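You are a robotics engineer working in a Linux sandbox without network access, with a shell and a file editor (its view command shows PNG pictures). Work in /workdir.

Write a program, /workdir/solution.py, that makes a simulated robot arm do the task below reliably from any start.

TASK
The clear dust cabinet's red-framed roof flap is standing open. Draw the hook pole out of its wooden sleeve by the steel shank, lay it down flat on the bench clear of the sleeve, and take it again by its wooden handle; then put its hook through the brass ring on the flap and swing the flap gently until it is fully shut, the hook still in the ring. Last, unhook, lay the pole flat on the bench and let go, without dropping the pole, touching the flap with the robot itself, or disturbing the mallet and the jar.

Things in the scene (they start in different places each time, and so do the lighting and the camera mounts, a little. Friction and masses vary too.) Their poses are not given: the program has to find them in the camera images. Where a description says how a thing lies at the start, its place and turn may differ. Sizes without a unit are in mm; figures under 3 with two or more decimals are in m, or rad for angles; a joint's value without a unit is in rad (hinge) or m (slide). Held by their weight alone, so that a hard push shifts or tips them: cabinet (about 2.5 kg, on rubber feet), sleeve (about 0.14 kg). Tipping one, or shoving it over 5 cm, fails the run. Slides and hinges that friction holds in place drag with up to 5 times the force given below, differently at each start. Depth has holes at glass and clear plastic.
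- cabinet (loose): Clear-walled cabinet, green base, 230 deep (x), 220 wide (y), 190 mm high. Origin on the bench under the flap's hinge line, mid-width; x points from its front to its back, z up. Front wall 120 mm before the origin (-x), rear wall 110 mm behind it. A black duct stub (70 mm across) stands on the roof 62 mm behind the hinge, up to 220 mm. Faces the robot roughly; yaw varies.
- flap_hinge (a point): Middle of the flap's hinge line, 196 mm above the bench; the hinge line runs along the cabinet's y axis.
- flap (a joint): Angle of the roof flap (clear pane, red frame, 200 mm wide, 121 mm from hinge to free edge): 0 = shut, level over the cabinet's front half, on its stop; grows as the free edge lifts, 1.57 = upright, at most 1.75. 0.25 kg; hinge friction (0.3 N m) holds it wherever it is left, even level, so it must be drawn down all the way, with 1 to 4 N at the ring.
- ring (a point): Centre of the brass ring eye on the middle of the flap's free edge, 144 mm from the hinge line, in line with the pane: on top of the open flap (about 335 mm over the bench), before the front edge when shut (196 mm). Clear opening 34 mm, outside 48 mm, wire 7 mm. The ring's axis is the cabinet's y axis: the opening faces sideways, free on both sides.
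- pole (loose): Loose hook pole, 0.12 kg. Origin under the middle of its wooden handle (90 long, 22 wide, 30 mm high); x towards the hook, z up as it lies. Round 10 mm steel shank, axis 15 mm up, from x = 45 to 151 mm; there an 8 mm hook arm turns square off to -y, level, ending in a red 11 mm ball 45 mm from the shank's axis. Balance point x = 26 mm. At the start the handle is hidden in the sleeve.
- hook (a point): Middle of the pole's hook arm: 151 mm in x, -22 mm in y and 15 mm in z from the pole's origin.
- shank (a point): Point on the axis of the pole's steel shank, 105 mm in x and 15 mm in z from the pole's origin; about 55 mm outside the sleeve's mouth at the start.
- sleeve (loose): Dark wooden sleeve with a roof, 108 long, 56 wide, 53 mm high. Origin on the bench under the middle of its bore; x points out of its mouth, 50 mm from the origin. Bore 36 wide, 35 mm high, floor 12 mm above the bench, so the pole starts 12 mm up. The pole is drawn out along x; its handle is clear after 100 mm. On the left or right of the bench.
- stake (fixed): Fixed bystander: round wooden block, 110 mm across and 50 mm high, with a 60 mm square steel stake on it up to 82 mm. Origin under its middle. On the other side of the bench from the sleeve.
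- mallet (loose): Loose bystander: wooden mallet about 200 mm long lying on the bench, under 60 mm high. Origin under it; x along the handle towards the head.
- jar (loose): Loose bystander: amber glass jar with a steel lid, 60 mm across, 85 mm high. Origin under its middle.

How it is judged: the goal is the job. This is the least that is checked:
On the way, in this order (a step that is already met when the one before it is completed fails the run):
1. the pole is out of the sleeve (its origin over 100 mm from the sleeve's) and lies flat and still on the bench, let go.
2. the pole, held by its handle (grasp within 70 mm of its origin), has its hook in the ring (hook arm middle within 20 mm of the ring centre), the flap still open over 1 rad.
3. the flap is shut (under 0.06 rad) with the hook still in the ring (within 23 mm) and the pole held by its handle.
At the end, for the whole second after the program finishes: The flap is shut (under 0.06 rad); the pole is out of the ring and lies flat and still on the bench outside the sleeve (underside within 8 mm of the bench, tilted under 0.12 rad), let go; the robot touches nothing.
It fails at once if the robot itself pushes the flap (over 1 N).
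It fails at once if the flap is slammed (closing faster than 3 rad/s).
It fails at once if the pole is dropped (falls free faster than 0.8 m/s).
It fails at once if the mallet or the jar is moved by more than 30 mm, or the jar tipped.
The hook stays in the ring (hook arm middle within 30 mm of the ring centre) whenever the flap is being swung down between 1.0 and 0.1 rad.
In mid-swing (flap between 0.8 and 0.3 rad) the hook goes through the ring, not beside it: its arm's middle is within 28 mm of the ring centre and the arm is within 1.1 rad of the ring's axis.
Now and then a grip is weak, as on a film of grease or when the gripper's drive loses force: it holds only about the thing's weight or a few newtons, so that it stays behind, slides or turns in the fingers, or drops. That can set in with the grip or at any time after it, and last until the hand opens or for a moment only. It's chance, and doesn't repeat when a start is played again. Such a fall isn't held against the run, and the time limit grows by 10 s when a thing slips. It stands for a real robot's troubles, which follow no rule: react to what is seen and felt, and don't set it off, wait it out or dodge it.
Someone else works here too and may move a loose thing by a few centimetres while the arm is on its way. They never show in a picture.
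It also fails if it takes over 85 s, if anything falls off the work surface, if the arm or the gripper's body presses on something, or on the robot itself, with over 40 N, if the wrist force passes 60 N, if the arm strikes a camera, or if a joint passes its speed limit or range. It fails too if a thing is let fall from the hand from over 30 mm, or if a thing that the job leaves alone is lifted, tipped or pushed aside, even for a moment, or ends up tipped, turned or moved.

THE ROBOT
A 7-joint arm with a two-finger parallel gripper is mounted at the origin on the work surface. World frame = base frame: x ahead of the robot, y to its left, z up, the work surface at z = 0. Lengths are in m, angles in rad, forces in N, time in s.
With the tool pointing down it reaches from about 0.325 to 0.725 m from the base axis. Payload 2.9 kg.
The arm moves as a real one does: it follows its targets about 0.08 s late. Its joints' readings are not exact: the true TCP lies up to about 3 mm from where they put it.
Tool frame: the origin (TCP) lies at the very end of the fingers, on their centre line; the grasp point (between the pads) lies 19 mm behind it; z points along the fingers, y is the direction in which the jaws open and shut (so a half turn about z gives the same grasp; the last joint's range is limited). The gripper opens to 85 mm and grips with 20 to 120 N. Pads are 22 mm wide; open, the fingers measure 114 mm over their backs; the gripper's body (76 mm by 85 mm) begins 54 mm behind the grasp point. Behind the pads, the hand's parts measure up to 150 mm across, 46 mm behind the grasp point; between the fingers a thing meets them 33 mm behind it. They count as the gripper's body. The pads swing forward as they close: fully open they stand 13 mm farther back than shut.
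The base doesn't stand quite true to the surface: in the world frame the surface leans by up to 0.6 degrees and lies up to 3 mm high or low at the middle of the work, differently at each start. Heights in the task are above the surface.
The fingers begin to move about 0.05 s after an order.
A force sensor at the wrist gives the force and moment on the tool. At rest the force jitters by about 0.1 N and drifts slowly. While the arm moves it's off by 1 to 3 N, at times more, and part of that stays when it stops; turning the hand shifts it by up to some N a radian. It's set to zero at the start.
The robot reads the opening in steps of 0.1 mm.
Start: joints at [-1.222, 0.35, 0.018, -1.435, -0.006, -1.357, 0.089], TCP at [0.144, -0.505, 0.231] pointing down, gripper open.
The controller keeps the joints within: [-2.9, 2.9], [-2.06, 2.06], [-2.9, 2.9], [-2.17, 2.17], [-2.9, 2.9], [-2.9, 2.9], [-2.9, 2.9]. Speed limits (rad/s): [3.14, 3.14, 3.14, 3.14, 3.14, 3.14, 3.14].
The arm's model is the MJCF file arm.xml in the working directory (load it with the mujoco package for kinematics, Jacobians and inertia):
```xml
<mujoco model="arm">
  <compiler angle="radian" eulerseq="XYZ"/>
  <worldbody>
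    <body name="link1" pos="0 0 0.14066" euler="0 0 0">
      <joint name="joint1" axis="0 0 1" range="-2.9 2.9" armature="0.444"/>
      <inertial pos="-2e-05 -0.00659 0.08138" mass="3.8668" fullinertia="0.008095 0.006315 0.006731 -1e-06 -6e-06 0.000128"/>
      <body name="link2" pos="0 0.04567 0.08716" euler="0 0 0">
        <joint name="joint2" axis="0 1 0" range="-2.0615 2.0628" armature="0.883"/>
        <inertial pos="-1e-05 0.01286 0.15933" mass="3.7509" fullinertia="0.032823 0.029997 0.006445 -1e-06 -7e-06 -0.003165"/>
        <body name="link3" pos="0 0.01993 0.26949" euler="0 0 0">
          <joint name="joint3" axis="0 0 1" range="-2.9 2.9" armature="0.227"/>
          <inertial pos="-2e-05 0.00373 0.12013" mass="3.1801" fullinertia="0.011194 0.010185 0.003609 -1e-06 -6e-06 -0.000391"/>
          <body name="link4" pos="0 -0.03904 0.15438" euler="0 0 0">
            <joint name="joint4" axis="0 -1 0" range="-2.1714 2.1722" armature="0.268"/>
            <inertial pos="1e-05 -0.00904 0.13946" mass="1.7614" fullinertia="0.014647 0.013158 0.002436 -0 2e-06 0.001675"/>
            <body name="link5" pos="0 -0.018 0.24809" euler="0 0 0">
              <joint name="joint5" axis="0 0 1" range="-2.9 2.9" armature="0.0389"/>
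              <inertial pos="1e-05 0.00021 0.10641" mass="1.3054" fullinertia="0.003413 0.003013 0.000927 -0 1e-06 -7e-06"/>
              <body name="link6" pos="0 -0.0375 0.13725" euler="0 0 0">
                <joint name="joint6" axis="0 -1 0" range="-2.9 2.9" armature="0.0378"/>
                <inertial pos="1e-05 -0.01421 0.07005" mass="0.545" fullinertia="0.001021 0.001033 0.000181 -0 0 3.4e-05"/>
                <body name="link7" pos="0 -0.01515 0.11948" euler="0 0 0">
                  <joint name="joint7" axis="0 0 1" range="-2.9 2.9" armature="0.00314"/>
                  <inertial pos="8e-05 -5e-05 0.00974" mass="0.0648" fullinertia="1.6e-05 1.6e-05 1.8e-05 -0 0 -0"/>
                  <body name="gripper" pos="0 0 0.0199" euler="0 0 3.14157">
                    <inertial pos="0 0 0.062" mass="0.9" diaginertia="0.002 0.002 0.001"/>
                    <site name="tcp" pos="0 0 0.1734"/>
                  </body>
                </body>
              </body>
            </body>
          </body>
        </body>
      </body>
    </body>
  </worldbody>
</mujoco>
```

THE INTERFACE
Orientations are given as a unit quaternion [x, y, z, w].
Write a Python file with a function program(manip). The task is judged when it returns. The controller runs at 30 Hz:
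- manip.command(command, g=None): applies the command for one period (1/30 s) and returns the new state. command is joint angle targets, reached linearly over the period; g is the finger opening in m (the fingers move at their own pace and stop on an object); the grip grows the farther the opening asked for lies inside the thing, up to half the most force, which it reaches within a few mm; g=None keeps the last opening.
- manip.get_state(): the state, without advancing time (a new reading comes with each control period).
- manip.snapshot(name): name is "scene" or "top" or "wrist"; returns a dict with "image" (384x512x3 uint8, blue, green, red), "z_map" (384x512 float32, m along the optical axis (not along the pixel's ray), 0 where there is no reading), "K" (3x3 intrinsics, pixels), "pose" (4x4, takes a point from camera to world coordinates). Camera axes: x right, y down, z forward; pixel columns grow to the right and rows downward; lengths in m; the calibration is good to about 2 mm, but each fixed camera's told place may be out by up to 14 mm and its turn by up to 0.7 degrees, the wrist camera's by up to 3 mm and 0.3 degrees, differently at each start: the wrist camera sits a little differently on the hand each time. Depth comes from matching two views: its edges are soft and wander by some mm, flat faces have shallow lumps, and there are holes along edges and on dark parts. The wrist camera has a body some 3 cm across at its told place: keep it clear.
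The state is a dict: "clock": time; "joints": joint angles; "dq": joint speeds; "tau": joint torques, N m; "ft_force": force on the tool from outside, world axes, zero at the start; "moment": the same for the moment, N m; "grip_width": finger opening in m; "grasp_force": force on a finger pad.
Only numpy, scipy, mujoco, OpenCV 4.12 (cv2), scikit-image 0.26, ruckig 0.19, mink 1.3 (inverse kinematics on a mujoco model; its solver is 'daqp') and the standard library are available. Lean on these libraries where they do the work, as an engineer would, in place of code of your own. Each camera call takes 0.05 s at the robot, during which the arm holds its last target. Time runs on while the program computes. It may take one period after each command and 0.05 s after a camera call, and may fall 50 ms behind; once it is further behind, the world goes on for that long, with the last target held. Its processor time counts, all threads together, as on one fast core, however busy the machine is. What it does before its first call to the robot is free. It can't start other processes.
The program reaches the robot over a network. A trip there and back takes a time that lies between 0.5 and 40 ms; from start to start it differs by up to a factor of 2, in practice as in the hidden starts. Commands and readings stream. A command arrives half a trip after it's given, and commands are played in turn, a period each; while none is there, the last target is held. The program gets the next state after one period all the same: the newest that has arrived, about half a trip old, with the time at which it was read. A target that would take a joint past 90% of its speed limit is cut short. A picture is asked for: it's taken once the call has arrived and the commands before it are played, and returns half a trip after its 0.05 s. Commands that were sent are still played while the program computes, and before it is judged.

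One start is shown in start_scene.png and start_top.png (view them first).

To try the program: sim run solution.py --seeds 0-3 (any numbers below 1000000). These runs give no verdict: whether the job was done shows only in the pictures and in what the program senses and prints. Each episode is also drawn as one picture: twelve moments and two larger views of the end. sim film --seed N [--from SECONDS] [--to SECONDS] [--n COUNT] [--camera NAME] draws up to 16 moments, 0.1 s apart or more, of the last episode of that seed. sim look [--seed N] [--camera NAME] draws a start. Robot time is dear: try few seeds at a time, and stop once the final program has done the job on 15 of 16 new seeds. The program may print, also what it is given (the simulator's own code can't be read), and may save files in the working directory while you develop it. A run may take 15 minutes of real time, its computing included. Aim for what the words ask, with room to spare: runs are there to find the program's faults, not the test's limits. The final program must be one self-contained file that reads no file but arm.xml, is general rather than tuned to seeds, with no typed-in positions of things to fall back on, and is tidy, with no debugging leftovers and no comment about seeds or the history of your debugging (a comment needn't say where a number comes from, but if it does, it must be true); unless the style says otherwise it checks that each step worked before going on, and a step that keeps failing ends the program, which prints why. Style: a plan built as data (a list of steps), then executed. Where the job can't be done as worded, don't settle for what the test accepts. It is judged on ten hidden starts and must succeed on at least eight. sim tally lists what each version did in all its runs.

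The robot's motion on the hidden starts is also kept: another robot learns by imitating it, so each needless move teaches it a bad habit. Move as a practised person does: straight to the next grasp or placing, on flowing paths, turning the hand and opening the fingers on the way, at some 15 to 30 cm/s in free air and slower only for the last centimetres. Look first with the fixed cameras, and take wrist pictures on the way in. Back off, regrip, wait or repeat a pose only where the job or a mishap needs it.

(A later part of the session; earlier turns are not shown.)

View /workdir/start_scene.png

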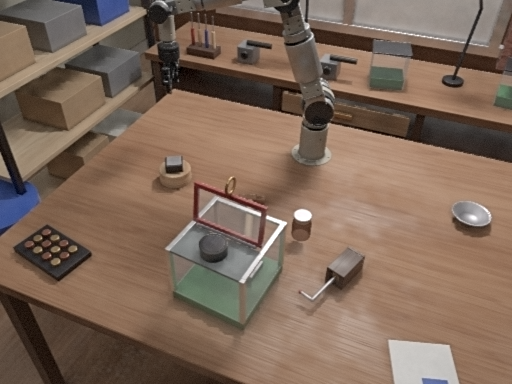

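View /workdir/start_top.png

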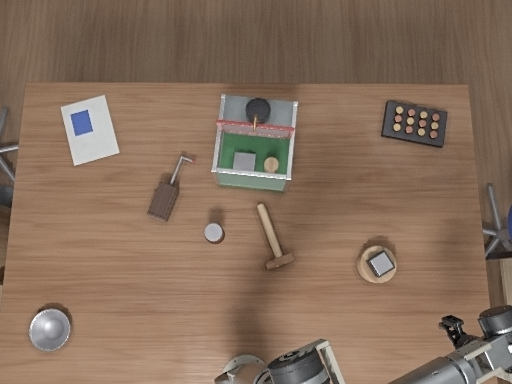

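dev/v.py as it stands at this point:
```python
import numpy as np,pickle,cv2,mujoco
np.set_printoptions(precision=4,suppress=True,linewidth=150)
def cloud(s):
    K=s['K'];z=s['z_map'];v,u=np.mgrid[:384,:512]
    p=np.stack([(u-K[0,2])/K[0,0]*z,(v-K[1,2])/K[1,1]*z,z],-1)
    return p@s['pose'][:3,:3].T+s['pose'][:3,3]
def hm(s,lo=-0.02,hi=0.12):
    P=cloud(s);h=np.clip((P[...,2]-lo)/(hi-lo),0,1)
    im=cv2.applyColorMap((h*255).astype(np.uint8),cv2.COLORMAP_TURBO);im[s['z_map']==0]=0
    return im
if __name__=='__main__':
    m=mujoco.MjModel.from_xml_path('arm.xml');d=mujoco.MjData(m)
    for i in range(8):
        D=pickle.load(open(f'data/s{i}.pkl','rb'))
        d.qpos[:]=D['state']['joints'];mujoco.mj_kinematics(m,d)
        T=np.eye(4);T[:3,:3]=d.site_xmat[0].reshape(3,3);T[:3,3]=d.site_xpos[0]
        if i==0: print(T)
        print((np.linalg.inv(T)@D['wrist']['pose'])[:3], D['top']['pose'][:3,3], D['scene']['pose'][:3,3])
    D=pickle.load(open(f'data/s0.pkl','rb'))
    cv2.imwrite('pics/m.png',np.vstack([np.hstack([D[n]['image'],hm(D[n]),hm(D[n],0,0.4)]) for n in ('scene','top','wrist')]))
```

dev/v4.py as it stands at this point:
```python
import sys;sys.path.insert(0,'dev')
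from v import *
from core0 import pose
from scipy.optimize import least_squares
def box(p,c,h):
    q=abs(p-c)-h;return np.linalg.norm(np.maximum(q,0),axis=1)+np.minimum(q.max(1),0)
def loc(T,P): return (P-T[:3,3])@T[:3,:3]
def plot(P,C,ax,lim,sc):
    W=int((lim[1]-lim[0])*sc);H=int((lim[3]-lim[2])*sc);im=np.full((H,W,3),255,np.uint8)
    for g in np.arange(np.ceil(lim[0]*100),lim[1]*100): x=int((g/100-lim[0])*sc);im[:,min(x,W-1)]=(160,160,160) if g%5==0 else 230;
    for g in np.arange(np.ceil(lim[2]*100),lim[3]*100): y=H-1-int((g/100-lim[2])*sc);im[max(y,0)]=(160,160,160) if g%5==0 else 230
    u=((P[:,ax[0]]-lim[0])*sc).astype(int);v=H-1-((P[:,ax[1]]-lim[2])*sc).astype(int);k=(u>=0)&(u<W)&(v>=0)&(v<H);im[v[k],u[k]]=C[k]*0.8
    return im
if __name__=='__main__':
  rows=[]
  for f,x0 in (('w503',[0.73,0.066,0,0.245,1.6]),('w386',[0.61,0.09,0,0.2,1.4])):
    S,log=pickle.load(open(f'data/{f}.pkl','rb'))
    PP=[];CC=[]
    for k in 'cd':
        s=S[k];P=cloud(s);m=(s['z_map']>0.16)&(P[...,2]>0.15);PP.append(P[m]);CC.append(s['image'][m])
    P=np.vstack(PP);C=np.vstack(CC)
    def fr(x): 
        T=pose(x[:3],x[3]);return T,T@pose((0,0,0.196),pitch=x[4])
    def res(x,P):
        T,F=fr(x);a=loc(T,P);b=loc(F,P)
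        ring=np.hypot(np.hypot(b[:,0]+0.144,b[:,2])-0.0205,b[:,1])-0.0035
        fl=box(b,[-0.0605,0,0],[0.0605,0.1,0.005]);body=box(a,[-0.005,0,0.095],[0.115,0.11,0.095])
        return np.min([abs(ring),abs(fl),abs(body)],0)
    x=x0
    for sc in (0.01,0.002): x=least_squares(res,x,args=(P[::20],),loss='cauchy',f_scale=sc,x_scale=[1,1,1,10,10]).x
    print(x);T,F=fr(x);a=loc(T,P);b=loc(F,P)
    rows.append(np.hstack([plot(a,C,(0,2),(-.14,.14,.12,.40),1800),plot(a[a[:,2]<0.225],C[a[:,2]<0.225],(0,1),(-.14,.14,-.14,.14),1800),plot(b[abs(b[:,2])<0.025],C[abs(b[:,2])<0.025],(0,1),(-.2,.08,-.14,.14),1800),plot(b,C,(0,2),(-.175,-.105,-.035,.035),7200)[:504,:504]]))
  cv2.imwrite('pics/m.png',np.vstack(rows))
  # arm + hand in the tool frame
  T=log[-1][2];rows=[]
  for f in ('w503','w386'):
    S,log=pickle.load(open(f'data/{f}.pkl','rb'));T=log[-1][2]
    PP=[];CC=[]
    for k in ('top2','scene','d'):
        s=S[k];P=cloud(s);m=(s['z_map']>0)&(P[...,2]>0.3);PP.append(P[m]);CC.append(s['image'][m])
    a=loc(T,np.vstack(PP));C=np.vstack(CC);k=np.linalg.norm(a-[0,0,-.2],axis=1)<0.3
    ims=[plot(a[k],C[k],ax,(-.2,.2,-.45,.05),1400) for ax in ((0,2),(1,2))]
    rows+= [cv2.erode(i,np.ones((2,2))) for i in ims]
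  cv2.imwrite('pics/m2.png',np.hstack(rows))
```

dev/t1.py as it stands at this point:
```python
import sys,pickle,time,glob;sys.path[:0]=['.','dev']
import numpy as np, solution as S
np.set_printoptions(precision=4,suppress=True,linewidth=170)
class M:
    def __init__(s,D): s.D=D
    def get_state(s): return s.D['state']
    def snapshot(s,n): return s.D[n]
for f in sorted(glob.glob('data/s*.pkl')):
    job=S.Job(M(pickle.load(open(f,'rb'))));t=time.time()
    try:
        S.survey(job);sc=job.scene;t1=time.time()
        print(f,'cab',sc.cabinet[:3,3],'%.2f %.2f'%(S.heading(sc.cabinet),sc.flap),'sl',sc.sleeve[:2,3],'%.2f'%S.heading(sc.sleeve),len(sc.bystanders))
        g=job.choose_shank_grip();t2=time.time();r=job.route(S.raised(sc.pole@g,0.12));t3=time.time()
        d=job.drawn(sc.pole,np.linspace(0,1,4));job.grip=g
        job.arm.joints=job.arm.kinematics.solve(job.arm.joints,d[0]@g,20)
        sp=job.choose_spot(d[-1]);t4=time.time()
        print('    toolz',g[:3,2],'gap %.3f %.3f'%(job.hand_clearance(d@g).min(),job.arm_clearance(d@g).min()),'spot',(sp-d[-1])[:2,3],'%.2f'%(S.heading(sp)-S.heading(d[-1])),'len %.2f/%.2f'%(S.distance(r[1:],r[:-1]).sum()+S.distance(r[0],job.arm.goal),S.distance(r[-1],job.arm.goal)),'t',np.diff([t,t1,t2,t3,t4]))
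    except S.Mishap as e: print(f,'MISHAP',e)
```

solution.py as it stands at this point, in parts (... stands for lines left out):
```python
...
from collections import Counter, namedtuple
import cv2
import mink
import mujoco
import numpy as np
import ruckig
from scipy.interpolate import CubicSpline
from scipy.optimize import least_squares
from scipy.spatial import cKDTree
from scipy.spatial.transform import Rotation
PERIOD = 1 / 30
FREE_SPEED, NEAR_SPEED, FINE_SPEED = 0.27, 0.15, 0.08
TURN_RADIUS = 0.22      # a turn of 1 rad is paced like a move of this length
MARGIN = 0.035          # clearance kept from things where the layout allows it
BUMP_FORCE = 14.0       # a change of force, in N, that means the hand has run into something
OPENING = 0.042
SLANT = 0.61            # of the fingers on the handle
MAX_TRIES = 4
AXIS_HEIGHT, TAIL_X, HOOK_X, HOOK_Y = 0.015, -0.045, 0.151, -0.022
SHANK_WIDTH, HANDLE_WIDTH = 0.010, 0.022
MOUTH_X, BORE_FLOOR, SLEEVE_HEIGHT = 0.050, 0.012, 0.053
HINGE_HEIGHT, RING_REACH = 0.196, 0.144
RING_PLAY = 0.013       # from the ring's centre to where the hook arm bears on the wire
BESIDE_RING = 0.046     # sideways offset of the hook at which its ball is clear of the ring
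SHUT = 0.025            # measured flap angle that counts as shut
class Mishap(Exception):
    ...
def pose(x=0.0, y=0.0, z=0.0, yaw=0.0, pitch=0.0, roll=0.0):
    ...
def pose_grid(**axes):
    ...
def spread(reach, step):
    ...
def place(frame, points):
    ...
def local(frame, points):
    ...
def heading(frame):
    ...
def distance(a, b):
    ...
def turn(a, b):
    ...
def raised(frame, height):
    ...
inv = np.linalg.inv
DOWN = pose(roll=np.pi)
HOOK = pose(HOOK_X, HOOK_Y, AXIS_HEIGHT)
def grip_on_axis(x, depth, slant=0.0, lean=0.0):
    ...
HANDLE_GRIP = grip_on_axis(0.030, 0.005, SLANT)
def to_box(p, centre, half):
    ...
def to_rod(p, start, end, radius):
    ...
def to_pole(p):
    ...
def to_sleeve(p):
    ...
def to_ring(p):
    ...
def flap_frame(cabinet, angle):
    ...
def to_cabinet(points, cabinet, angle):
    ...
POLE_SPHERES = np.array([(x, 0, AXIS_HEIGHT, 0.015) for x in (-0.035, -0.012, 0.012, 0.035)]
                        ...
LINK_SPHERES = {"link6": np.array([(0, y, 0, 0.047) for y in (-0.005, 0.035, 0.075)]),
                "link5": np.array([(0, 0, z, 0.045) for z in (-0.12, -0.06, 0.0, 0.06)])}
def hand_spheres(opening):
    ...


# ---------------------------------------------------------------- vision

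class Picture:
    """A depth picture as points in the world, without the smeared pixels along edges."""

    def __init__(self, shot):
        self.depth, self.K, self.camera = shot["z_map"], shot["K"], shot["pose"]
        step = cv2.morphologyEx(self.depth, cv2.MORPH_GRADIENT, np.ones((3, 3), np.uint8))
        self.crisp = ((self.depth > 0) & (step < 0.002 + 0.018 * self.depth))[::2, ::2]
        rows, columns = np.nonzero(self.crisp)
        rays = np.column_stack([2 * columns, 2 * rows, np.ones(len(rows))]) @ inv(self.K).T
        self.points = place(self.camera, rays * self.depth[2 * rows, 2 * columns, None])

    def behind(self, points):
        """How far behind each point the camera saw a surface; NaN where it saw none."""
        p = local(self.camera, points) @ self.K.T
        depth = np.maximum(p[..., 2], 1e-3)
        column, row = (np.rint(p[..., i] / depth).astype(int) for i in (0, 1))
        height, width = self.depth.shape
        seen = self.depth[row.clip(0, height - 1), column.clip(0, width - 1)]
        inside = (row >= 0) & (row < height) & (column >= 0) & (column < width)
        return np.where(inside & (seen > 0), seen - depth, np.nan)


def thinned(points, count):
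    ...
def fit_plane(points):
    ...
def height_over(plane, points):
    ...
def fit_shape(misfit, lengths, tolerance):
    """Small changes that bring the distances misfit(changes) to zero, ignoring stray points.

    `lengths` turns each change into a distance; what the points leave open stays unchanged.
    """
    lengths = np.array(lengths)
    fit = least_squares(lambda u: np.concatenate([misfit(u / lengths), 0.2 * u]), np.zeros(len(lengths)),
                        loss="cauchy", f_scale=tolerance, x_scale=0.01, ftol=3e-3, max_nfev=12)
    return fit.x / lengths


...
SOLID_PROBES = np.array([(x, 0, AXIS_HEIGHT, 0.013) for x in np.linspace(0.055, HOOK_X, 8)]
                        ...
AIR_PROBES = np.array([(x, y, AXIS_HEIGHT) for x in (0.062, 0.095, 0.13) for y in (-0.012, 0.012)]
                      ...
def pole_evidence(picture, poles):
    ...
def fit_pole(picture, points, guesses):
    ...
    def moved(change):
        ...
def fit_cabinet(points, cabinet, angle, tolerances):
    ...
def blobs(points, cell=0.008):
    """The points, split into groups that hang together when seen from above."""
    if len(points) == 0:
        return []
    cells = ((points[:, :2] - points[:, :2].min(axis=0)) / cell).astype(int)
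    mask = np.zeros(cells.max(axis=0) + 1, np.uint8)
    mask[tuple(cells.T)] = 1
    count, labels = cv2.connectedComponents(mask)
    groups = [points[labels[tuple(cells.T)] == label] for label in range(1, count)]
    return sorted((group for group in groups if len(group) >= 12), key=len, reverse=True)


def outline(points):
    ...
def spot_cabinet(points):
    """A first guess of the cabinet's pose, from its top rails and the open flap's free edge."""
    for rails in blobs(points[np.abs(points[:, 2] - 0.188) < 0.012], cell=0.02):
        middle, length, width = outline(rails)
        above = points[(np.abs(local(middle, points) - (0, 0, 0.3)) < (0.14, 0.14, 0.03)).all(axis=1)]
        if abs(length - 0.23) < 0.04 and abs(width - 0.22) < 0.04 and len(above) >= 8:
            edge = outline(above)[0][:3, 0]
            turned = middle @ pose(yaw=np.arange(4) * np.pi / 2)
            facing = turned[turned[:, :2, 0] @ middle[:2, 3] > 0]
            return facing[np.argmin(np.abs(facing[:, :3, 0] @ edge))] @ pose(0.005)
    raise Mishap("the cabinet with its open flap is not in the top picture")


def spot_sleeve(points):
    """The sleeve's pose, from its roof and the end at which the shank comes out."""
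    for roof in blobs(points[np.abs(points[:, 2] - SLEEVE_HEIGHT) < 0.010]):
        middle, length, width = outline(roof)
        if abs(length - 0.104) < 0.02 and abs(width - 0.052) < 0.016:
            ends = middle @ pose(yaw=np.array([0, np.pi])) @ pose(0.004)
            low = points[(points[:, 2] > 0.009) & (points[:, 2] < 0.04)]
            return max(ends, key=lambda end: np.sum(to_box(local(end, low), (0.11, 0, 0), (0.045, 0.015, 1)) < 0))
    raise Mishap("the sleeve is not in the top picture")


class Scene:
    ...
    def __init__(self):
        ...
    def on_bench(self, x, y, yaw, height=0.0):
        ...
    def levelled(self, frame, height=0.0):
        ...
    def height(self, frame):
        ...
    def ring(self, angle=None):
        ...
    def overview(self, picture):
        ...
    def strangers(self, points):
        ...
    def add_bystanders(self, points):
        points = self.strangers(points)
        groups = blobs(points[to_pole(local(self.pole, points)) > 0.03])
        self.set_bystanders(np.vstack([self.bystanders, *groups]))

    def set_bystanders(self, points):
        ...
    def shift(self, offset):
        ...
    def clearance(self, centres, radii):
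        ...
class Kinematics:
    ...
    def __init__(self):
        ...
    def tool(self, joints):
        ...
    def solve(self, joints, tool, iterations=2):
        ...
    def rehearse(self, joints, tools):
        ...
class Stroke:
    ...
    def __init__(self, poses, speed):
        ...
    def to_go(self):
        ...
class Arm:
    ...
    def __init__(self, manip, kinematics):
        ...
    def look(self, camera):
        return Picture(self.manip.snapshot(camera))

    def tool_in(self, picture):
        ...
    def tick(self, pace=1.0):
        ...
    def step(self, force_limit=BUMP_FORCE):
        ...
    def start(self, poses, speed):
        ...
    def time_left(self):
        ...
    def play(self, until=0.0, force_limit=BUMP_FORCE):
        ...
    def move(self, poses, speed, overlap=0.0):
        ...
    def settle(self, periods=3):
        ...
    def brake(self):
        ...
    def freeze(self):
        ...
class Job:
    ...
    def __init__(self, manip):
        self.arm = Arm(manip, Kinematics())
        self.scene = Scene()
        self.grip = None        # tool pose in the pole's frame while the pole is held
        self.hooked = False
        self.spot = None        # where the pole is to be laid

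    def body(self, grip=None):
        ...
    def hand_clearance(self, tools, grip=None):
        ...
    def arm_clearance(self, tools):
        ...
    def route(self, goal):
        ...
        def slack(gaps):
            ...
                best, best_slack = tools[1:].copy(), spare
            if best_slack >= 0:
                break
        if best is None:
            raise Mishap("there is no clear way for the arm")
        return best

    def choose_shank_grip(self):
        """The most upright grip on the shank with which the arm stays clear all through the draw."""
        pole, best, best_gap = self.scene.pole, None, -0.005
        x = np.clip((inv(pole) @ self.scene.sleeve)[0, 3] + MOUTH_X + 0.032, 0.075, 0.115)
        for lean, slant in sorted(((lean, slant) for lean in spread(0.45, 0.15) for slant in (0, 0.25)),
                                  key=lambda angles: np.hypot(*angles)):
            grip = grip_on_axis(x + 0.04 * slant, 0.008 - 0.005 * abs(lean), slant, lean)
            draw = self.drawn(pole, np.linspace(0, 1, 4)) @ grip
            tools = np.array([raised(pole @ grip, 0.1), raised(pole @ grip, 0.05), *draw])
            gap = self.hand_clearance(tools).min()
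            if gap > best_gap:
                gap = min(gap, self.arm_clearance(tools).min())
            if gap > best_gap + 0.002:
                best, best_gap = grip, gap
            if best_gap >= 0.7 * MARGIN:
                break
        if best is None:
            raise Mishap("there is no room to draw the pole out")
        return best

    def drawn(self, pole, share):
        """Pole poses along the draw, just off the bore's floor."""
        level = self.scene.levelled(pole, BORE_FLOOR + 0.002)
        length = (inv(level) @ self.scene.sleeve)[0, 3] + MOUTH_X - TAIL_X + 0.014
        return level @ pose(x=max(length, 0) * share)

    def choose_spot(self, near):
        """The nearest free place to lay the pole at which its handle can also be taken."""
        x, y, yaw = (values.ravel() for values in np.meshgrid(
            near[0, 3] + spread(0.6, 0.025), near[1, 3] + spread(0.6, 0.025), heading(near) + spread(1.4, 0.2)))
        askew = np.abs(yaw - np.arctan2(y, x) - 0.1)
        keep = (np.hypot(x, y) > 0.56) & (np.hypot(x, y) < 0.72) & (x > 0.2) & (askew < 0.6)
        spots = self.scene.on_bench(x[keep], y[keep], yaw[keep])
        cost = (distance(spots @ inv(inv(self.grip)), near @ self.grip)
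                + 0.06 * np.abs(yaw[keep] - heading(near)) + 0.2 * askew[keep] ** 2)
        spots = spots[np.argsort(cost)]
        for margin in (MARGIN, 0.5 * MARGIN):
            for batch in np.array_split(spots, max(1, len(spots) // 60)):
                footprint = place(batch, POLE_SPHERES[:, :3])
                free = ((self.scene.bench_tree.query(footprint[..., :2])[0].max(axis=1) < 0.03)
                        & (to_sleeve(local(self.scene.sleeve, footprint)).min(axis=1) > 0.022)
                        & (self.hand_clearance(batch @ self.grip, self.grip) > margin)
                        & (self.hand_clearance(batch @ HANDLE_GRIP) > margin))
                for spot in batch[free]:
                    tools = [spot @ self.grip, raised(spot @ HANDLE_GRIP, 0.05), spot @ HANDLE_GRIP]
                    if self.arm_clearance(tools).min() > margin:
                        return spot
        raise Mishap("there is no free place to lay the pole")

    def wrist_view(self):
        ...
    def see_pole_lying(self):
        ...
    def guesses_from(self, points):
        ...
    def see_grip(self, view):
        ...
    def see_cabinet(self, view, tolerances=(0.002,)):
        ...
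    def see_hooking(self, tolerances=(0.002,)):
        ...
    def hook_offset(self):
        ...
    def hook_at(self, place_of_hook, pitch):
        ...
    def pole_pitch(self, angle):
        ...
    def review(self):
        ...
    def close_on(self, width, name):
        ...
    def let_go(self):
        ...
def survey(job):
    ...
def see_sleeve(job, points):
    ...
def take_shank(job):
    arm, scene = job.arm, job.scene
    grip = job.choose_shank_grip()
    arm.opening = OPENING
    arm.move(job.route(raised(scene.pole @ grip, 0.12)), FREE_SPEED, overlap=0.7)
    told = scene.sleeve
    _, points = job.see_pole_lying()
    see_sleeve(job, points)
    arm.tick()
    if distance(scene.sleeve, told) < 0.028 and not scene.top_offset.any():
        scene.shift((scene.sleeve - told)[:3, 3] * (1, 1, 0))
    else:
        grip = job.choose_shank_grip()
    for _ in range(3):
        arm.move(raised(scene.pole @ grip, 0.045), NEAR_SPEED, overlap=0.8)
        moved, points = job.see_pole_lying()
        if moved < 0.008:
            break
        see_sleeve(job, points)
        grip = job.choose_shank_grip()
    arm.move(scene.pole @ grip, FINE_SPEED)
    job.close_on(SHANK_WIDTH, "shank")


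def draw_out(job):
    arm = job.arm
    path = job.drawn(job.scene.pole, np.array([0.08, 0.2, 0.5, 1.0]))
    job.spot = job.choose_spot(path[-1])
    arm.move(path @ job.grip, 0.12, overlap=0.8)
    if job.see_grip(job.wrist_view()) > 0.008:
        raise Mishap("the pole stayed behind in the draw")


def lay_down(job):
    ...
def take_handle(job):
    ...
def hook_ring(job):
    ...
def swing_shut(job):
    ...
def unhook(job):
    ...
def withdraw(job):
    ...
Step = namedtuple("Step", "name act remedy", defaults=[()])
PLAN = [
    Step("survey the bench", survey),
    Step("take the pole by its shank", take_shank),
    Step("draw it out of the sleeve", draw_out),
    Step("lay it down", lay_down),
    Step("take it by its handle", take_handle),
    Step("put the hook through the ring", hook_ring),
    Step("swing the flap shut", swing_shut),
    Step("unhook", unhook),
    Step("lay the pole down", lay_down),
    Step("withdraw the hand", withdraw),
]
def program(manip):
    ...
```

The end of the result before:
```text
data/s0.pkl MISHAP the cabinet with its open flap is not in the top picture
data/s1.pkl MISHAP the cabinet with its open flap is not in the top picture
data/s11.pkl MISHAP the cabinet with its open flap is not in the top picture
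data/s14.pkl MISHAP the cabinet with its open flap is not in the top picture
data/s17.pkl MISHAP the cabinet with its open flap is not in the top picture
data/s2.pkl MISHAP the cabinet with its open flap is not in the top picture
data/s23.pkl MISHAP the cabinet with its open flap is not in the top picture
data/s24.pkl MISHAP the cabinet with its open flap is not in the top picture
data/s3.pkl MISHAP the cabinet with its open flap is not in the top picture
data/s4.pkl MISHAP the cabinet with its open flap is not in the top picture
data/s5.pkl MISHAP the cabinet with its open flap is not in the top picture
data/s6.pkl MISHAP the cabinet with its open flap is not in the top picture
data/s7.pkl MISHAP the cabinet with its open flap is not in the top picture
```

```bash
cd /workdir; cat > dev/t2.py <<'E'
import sys,pickle;sys.path[:0]=['.','dev']
from v import *
from v4 import plot
rows=[]
for i in (0,3,23):
    s=pickle.load(open(f'data/s{i}.pkl','rb'))['top'];P=cloud(s);d=s['z_map']
    step=cv2.morphologyEx(d,cv2.MORPH_GRADIENT,np.ones((3,3),np.uint8))
    dd=np.where(d>0,d,9).astype(np.float32);front=d-cv2.erode(dd,np.ones((3,3),np.uint8))
    C=hm(s,0,0.36);r=[]
    for m in (d>0,(d>0)&(step<0.025),(d>0)&(front<0.02)):
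        m=m&(P[...,2]>0.02)
        r.append(cv2.erode(plot(P[m],C[m],(1,0),(-.35,.35,.3,.9),900),np.ones((2,2))))
    rows.append(np.hstack(r))
cv2.imwrite('pics/m.png',np.vstack(rows))
E
python dev/t2.py
```

View /workdir/pics/m.png

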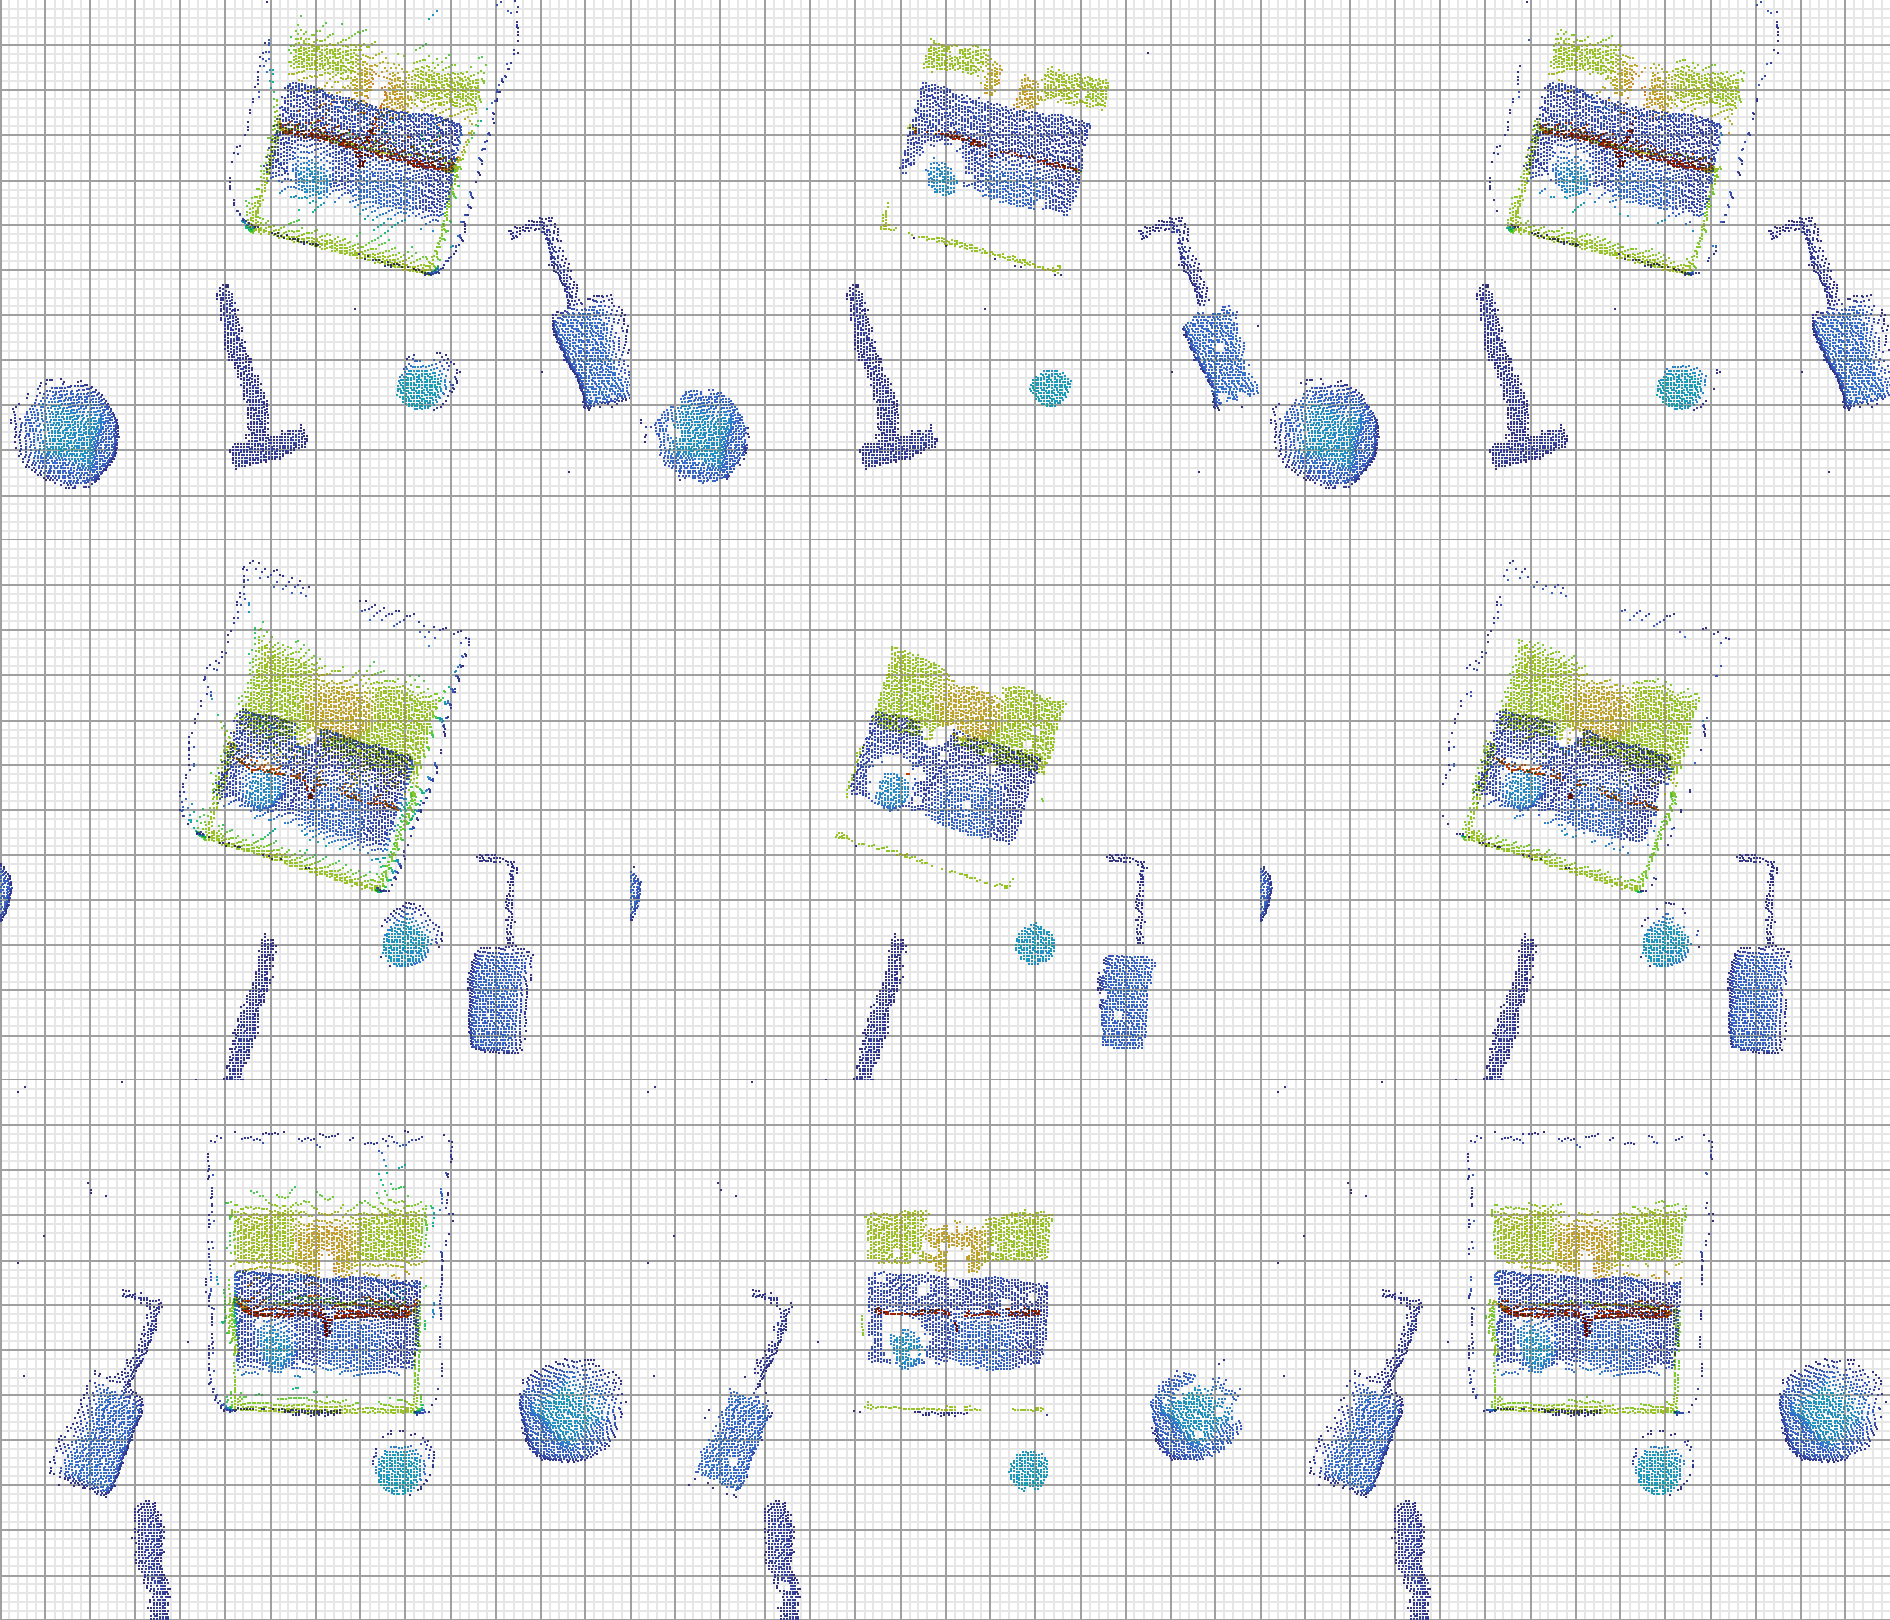

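```bash
cd /workdir; python - <<'E'
s=open('solution.py').read()
a=s.index('    def __init__(self, shot):');b=s.index('    def behind(')
s=s[:a]+'''    def __init__(self, shot, stride):
        self.depth, self.K, self.camera = shot["z_map"], shot["K"], shot["pose"]
        nearest = cv2.erode(np.where(self.depth > 0, self.depth, np.float32(99)), np.ones((3, 3), np.uint8))
        crisp = (self.depth > 0) & (self.depth - nearest < 0.001 + 0.011 * self.depth)
        rows, columns = (stride * index for index in np.nonzero(crisp[::stride, ::stride]))
        rays = np.column_stack([columns, rows, np.ones(len(rows))]) @ inv(self.K).T
        self.points = place(self.camera, rays * self.depth[rows, columns, None])

'''+s[b:]
s=s.replace('return Picture(self.manip.snapshot(camera))','return Picture(self.manip.snapshot(camera), 2 if camera == "wrist" else 1)')
s=s.replace('< 0.012], cell=0.02)','< 0.012], cell=0.05)')
s=s.replace('(0, 0, 0.3)) < (0.14, 0.14, 0.03))','(0, 0, 0.285)) < (0.14, 0.14, 0.035))')
s=s.replace('len(group) >= 12','len(group) >= 40')
s=s.replace('self.set_bystanders(np.vstack([self.bystanders, *groups]))','self.set_bystanders(np.vstack([self.bystanders, *(group[::3] for group in groups)]))')
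open('solution.py','w').write(s)
E
python dev/t1.py
cat > dev/t3.py <<'E'
import sys,pickle,time,glob;sys.path[:0]=['.','dev']
import numpy as np, solution as S
from scipy.spatial.transform import Rotation as R
np.set_printoptions(precision=4,suppress=True,linewidth=170)
class M:
    def __init__(s,D): s.D=D
    def get_state(s): return s.D['state']
    def snapshot(s,n): return s.D[n]
for f,g in (('s0','w503'),('s1','w386')):
    D=pickle.load(open(f'data/{f}.pkl','rb'));W,log=pickle.load(open(f'data/{g}.pkl','rb'))
    job=S.Job(M(D));S.survey(job);sc=job.scene;p0=sc.pole
    print('top',p0[:3,3],S.heading(p0))
    for k in ('m1','a','m2','b'):
        D['wrist']=W[k];t=time.time();mv,pts=job.see_pole_lying();S.see_sleeve(job,pts)
        print(k,sc.pole[:3,3],R.from_matrix(sc.pole[:3,:3]).as_euler('ZYX'),'h %.4f'%sc.height(sc.pole),sc.plane,(S.inv(sc.pole)@sc.sleeve)[:3,3],S.pole_evidence(S.Picture(W[k],2),sc.pole),'%.3f'%(time.time()-t))
    for k in 'cd':
        D['wrist']=W[k];t=time.time();job.see_cabinet(job.wrist_view(),(0.012,0.004,0.002) if k=='c' else (0.002,))
        print(k,sc.cabinet[:3,3],S.heading(sc.cabinet),sc.flap,sc.ring()[:3,3],time.time()-t)
E
python dev/t3.py
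```

```text
data/s0.pkl cab [ 0.7399  0.0533 -0.0002] 0.25 1.56 sl [0.5082 0.3065] -0.32 1419
    toolz [ 0. -0. -1.] gap 0.028 0.062 spot [ 0.    -0.025] 0.60 len 0.91/0.91 t [0.2098 0.0059 0.007  0.0194]
data/s1.pkl cab [ 0.6094  0.0957 -0.0002] 0.22 1.39 sl [ 0.3943 -0.364 ] 0.02 1425
    toolz [ 0. -0. -1.] gap 0.039 0.225 spot [0.   0.05] -0.40 len 0.37/0.37 t [0.1322 0.0049 0.007  0.0205]
data/s11.pkl cab [ 0.6259 -0.0339  0.0004] 0.24 1.33 sl [0.3907 0.2252] -0.28 1365
    toolz [ 0.     -0.1494 -0.9888] gap 0.032 0.120 spot [ 0.05  -0.025] 0.60 len 0.78/0.78 t [0.133  0.0101 0.0073 0.0262]
data/s14.pkl cab [ 0.6589  0.068  -0.0008] 0.42 1.50 sl [ 0.53   -0.2473] 0.54 1449
    toolz [ 0.      0.1494 -0.9888] gap 0.039 0.039 spot [0.025 0.   ] -0.40 len 0.55/0.55 t [0.1197 0.0132 0.0068 0.0171]
data/s17.pkl cab [ 0.6648 -0.0063  0.0011] 0.13 1.37 sl [ 0.3506 -0.2058] 0.22 1485
    toolz [ 0.      0.435  -0.9004] gap 0.015 0.072 spot [ 0.075 -0.05 ] -0.20 len 0.43/0.43 t [0.1502 0.0237 0.0083 0.0208]
data/s2.pkl cab [ 0.6887 -0.0257  0.002 ] -0.41 1.49 sl [ 0.4488 -0.2969] 0.28 1372
    toolz [ 0.      0.1494 -0.9888] gap 0.037 0.048 spot [0.    0.025] -0.40 len 0.45/0.45 t [0.1135 0.0141 0.0081 0.0206]
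data/s23.pkl cab [0.6543 0.0073 0.0001] 0.03 1.48 sl [ 0.5058 -0.2331] 0.42 1406
    toolz [ 0.      0.435  -0.9004] gap 0.022 0.062 spot [ 0.025 -0.025] -0.60 len 0.54/0.54 t [0.1138 0.0199 0.0084 0.0318]
data/s24.pkl cab [ 0.6325  0.0704 -0.0007] 0.11 1.48 sl [0.3439 0.2944] -0.23 1413
    toolz [ 0.     -0.1494 -0.9888] gap 0.026 0.105 spot [0.05  0.025] 0.60 len 0.83/0.83 t [0.1215 0.011  0.0106 0.0281]
data/s3.pkl cab [ 0.6544  0.0072 -0.0004] 0.31 1.34 sl [0.3923 0.2027] 0.05 1394
    toolz [ 0.     -0.1494 -0.9888] gap 0.035 0.125 spot [0.025 0.   ] 0.20 len 0.78/0.78 t [0.1172 0.0082 0.0062 0.0196]
data/s4.pkl cab [ 0.7278 -0.0379 -0.0003] -0.50 1.49 sl [0.3575 0.422 ] 0.33 1412
    toolz [ 0. -0. -1.] gap 0.039 0.254 spot [ 0.025 -0.025] 0.40 len 1.01/1.00 t [0.1953 0.0081 0.0229 0.0283]
data/s5.pkl cab [ 0.7168 -0.0786  0.0005] -0.33 1.30 sl [0.4745 0.1955] -0.41 1379
    toolz [ 0.     -0.435  -0.9004] gap 0.025 0.175 spot [0.025 0.   ] 0.40 len 0.78/0.78 t [0.1482 0.0323 0.0087 0.0321]
data/s6.pkl cab [ 0.7157 -0.018  -0.0005] 0.33 1.63 sl [ 0.3627 -0.3711] 0.37 1397
    toolz [ 0. -0. -1.] gap 0.039 0.120 spot [0.025 0.05 ] -0.60 len 0.35/0.35 t [0.1509 0.0079 0.0094 0.0209]
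data/s7.pkl cab [ 0.698  -0.0609 -0.    ] -0.01 1.37 sl [ 0.4309 -0.3622] -0.32 1376
    toolz [ 0. -0. -1.] gap 0.039 0.132 spot [0.025 0.   ] 0.00 len 0.39/0.39 t [0.1462 0.0069 0.0094 0.0206]
top [0.5082 0.3065 0.012 ] -0.3186409659994196
m1 [0.4967 0.3055 0.0175] [-0.3777  0.0104 -0.0138] h 0.0122 [-0.0035  0.0086  0.0044] [ 0.0002  0.0002 -0.0122] (np.int64(16), np.int64(0)) 0.074
a [0.4964 0.3052 0.0169] [-0.3707  0.0056 -0.0026] h 0.0117 [-0.0024  0.0078  0.004 ] [-0.0004  0.     -0.0117] (np.int64(17), np.int64(1)) 0.029
m2 [0.4958 0.3039 0.0171] [-0.361   0.0065 -0.0036] h 0.0119 [-0.0025  0.0075  0.0041] [-0.      0.     -0.0119] (np.int64(15), np.int64(1)) 0.027
b [0.4954 0.3029 0.017 ] [-0.3492  0.0062 -0.0037] h 0.0119 [-0.003   0.0074  0.0044] [ 0.0011  0.     -0.0119] (np.int64(14), np.int64(0)) 0.030
c [ 0.725   0.0536 -0.    ] 0.25483364623296373 1.5826682449439307 [0.7267 0.054  0.34  ] 0.05681562423706055
d [0.7257 0.0527 0.0009] 0.2549200013884016 1.5836642171346171 [0.7275 0.0531 0.3409] 0.02700519561767578
top [ 0.3943 -0.364   0.012 ] 0.018757706741269503
m1 [ 0.4008 -0.3836  0.0126] [-0.0254  0.0126 -0.0086] h 0.0115 [-0.0148  0.0023  0.0079] [ 0.002   0.0001 -0.0115] (np.int64(18), np.int64(0)) 0.071
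a [ 0.4014 -0.3836  0.0131] [-0.022   0.0157 -0.0058] h 0.0119 [-0.0147  0.0023  0.008 ] [ 0.0018  0.0001 -0.0119] (np.int64(18), np.int64(0)) 0.026
m2 [ 0.4016 -0.3839  0.0131] [-0.024   0.013   0.0016] h 0.0118 [-0.0148  0.0017  0.0079] [ 0.0012 -0.     -0.0118] (np.int64(17), np.int64(1)) 0.024
b [ 0.4018 -0.3834  0.0131] [-0.0258  0.0135 -0.003 ] h 0.0117 [-0.0154  0.0012  0.0081] [ 0.002   0.     -0.0117] (np.int64(16), np.int64(0)) 0.024
c [ 0.6132  0.0767 -0.0046] 0.18302381211865043 1.3933969672735451 [0.5882 0.0721 0.3331] 0.04756307601928711
d [ 0.6137  0.0771 -0.0035] 0.18337175074817375 1.3933234665280778 [0.5887 0.0724 0.3342] 0.017974853515625
```

```bash
cd /workdir; python - <<'E'
s=open('solution.py').read()
a=s.index('            ends = middle @ pose(yaw=np.array');b=s.index('    raise Mishap("the sleeve is not')
s=s[:a]+'''            low = points[(np.abs(points - middle[:3, 3] - (0, 0, 0.025)) < (0.2, 0.2, 0.014)).all(axis=1)]
            ways = middle @ pose(yaw=np.add.outer((0, np.pi), spread(0.3, 0.02)).ravel()) @ pose(0.004)
            return max(ways, key=lambda way: np.exp(-(to_rod(
                local(way, low), (0.07, 0, 0), (HOOK_X, 0, 1), 0) / 0.008) ** 2).sum())
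'''+s[b:]
a=s.index('    def choose_shank_grip');b=s.index('    def choose_spot')
s=s[:a]+'''    def choose_draw(self):
        """A grip on the shank and a swerve for the draw: as upright and straight as leaves the arm clear."""
        pole, best, best_gap = self.scene.pole, None, -0.005
        x = np.clip((inv(pole) @ self.scene.sleeve)[0, 3] + MOUTH_X + 0.032, 0.075, 0.115)
        options = [(lean, swerve) for lean in spread(0.45, 0.15) for swerve in spread(0.34, 0.17)]
        for lean, swerve in sorted(options, key=lambda option: abs(option[0]) + 0.5 * abs(option[1])):
            grip = grip_on_axis(x, 0.008 - 0.005 * abs(lean), lean=lean)
            draw = self.draw_path(swerve)[1::2]
            tools = np.array([raised(pole @ grip, 0.1), raised(pole @ grip, 0.05), pole @ grip, *(draw @ grip)])
            gap = min(self.hand_clearance(tools).min(), self.hand_clearance(tools[-1], grip) + 0.005)
            if gap > best_gap + 0.002:
                gap = min(gap, self.arm_clearance(tools).min())
            if gap > best_gap + 0.002:
                best, best_gap = (grip, swerve), gap
            if best_gap >= 0.75 * MARGIN:
                break
        if best is None:
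            raise Mishap("there is no room to draw the pole out")
        return best

    def draw_path(self, swerve):
        """Pole poses just off the bore's floor; the swerve about the mouth grows as the handle comes free."""
        level = self.scene.levelled(self.scene.pole, BORE_FLOOR + 0.002)
        mouth = (inv(level) @ self.scene.sleeve)[0, 3] + MOUTH_X
        share = np.linspace(0, 1, 7)[1:]
        length = max(mouth - TAIL_X + 0.014, 0.005)
        return level @ pose(mouth, yaw=swerve * share ** 2) @ pose(length * share - mouth)

'''+s[b:]
s=s.replace('grip = job.choose_shank_grip()','grip, job.swerve = job.choose_draw()')
s=s.replace('job.drawn(job.scene.pole, np.array([0.08, 0.2, 0.5, 1.0]))','job.draw_path(job.swerve)')
s=s.replace('distance(spots @ inv(inv(self.grip)), near','distance(spots @ self.grip, near')
s=s.replace("        self.hooked = False\n        self.spot","        self.swerve = 0.0\n        self.hooked = False\n        self.spot")
open('solution.py','w').write(s)
s=open('dev/t1.py').read()
s=s.replace('g=job.choose_shank_grip()','g,sw=job.choose_draw()').replace('job.drawn(sc.pole,np.linspace(0,1,4))','job.draw_path(sw)').replace("'    toolz',g[:3,2]","'    lean %.2f sw %.2f'%(g[1,2],sw)")
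open('dev/t1.py','w').write(s)
E
python dev/t1.py; sed -i 's/ftol=3e-3, max_nfev=12/ftol=1e-5, max_nfev=52/' solution.py; python dev/t3.py;  sed -i 's/ftol=1e-5, max_nfev=52/ftol=3e-3, max_nfev=12/' solution.py
```

```text
data/s0.pkl cab [ 0.7399  0.0533 -0.0002] 0.25 1.56 sl [0.5081 0.3063] -0.36 1419
    lean -0.00 sw 0.17 gap 0.039 0.077 spot [ 0.    -0.025] 0.40 len 0.90/0.90 t [0.2172 0.0177 0.0056 0.0225]
data/s1.pkl cab [ 0.6094  0.0957 -0.0002] 0.22 1.39 sl [ 0.3943 -0.3642] -0.04 1425
    lean -0.00 sw 0.00 gap 0.057 0.238 spot [0.025 0.025] -0.40 len 0.37/0.37 t [0.1307 0.0046 0.006  0.0196]
data/s11.pkl cab [ 0.6259 -0.0339  0.0004] 0.24 1.33 sl [0.3907 0.2251] -0.30 1365
    lean -0.15 sw 0.17 gap 0.037 0.138 spot [ 0.05  -0.025] 0.40 len 0.78/0.78 t [0.126  0.0247 0.0081 0.0225]
data/s14.pkl cab [ 0.6589  0.068  -0.0008] 0.42 1.50 sl [ 0.53   -0.2474] 0.52 1449
    lean 0.15 sw 0.00 gap 0.050 0.045 spot [0.025 0.   ] -0.40 len 0.55/0.55 t [0.1354 0.0198 0.0089 0.0239]
data/s17.pkl cab [ 0.6648 -0.0063  0.0011] 0.13 1.37 sl [ 0.3505 -0.2055] 0.28 1485
    lean 0.43 sw -0.34 gap 0.039 0.108 spot [ 0.05 -0.05] 0.00 len 0.44/0.44 t [0.1535 0.0615 0.0085 0.0216]
data/s2.pkl cab [ 0.6887 -0.0257  0.002 ] -0.41 1.49 sl [ 0.4489 -0.2971] 0.22 1372
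    lean 0.15 sw 0.00 gap 0.050 0.062 spot [0.    0.025] -0.40 len 0.45/0.45 t [0.13   0.0185 0.0075 0.0215]
data/s23.pkl cab [0.6543 0.0073 0.0001] 0.03 1.48 sl [ 0.5059 -0.2331] 0.40 1406
    lean 0.30 sw -0.17 gap 0.035 0.058 spot [ 0.025 -0.025] -0.20 len 0.54/0.54 t [0.1609 0.0592 0.0098 0.0239]
data/s24.pkl cab [ 0.6325  0.0704 -0.0007] 0.11 1.48 sl [0.3439 0.2945] -0.19 1416
    lean -0.00 sw 0.17 gap 0.028 0.098 spot [0.05 0.  ] 0.40 len 0.84/0.83 t [0.1532 0.0154 0.013  0.0243]
data/s3.pkl cab [ 0.6544  0.0072 -0.0004] 0.31 1.34 sl [0.3923 0.203 ] 0.13 1394
    lean -0.00 sw 0.00 gap 0.043 0.098 spot [0.025 0.   ] 0.20 len 0.79/0.79 t [0.1362 0.0084 0.011  0.0275]
data/s4.pkl cab [ 0.7278 -0.0379 -0.0003] -0.50 1.49 sl [0.3574 0.4222] 0.37 1412
    lean -0.00 sw 0.00 gap 0.057 0.255 spot [ 0.025 -0.025] 0.40 len 1.01/1.00 t [0.1949 0.0094 0.0195 0.0132]
data/s5.pkl cab [ 0.7168 -0.0786  0.0005] -0.33 1.30 sl [0.4745 0.1955] -0.41 1379
    lean -0.30 sw 0.17 gap 0.035 0.167 spot [0.025 0.   ] 0.40 len 0.78/0.78 t [0.1374 0.0574 0.0096 0.027 ]
data/s6.pkl cab [ 0.7157 -0.018  -0.0005] 0.33 1.63 sl [ 0.3628 -0.3714] 0.29 1397
    lean -0.00 sw 0.00 gap 0.057 0.124 spot [0.025 0.05 ] -0.60 len 0.35/0.35 t [0.1603 0.008  0.0098 0.0208]
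data/s7.pkl cab [ 0.698  -0.0609 -0.    ] -0.01 1.37 sl [ 0.4309 -0.3623] -0.34 1376
    lean -0.00 sw 0.00 gap 0.057 0.135 spot [0.025 0.   ] 0.00 len 0.39/0.39 t [0.1636 0.0096 0.0074 0.0236]
top [0.5081 0.3063 0.012 ] -0.3586409659994197
m1 [0.4973 0.3059 0.0172] [-0.3741  0.0094  0.0343] h 0.0119 [-0.0035  0.0086  0.0044] [-0.0002 -0.0004 -0.0119] (np.int64(17), np.int64(0)) 0.098
a [0.4963 0.305  0.0169] [-0.3692  0.0056 -0.0013] h 0.0117 [-0.0024  0.0078  0.004 ] [-0.0004  0.     -0.0117] (np.int64(17), np.int64(1)) 0.040
m2 [0.4958 0.3038 0.0171] [-0.3599  0.007  -0.0046] h 0.0120 [-0.0025  0.0075  0.0041] [-0.      0.0001 -0.012 ] (np.int64(15), np.int64(1)) 0.036
b [0.4955 0.3027 0.017 ] [-0.348   0.0062 -0.0041] h 0.0119 [-0.003   0.0074  0.0044] [ 0.0009  0.     -0.0119] (np.int64(14), np.int64(0)) 0.038
c [ 0.725   0.0536 -0.    ] 0.2548438003276671 1.5826778348444213 [0.7267 0.054  0.34  ] 0.07029318809509277
d [0.7257 0.0526 0.0009] 0.2549174111782645 1.5836628168158096 [0.7275 0.0531 0.3409] 0.028774023056030273
top [ 0.3943 -0.3642  0.012 ] -0.0412422932587305
m1 [ 0.4008 -0.3833  0.0126] [-0.0276  0.0126 -0.0071] h 0.0115 [-0.0148  0.0023  0.0079] [ 0.002   0.0001 -0.0115] (np.int64(18), np.int64(0)) 0.117
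a [ 0.4014 -0.3836  0.0131] [-0.0219  0.0156 -0.0057] h 0.0119 [-0.0147  0.0023  0.008 ] [ 0.0018  0.0001 -0.0119] (np.int64(18), np.int64(0)) 0.041
m2 [ 0.4016 -0.3839  0.0131] [-0.0239  0.013   0.0016] h 0.0118 [-0.0148  0.0017  0.0079] [ 0.0012 -0.     -0.0118] (np.int64(17), np.int64(1)) 0.033
b [ 0.4018 -0.3834  0.0131] [-0.0258  0.0134 -0.003 ] h 0.0117 [-0.0154  0.0012  0.0081] [ 0.002   0.     -0.0117] (np.int64(16), np.int64(0)) 0.033
c [ 0.6132  0.0766 -0.0046] 0.18298398544727248 1.3934475456810658 [0.5882 0.072  0.3331] 0.09585356712341309
d [ 0.6137  0.0771 -0.0035] 0.1833939125139827 1.393284233958334 [0.5887 0.0724 0.3342] 0.03000783920288086
```

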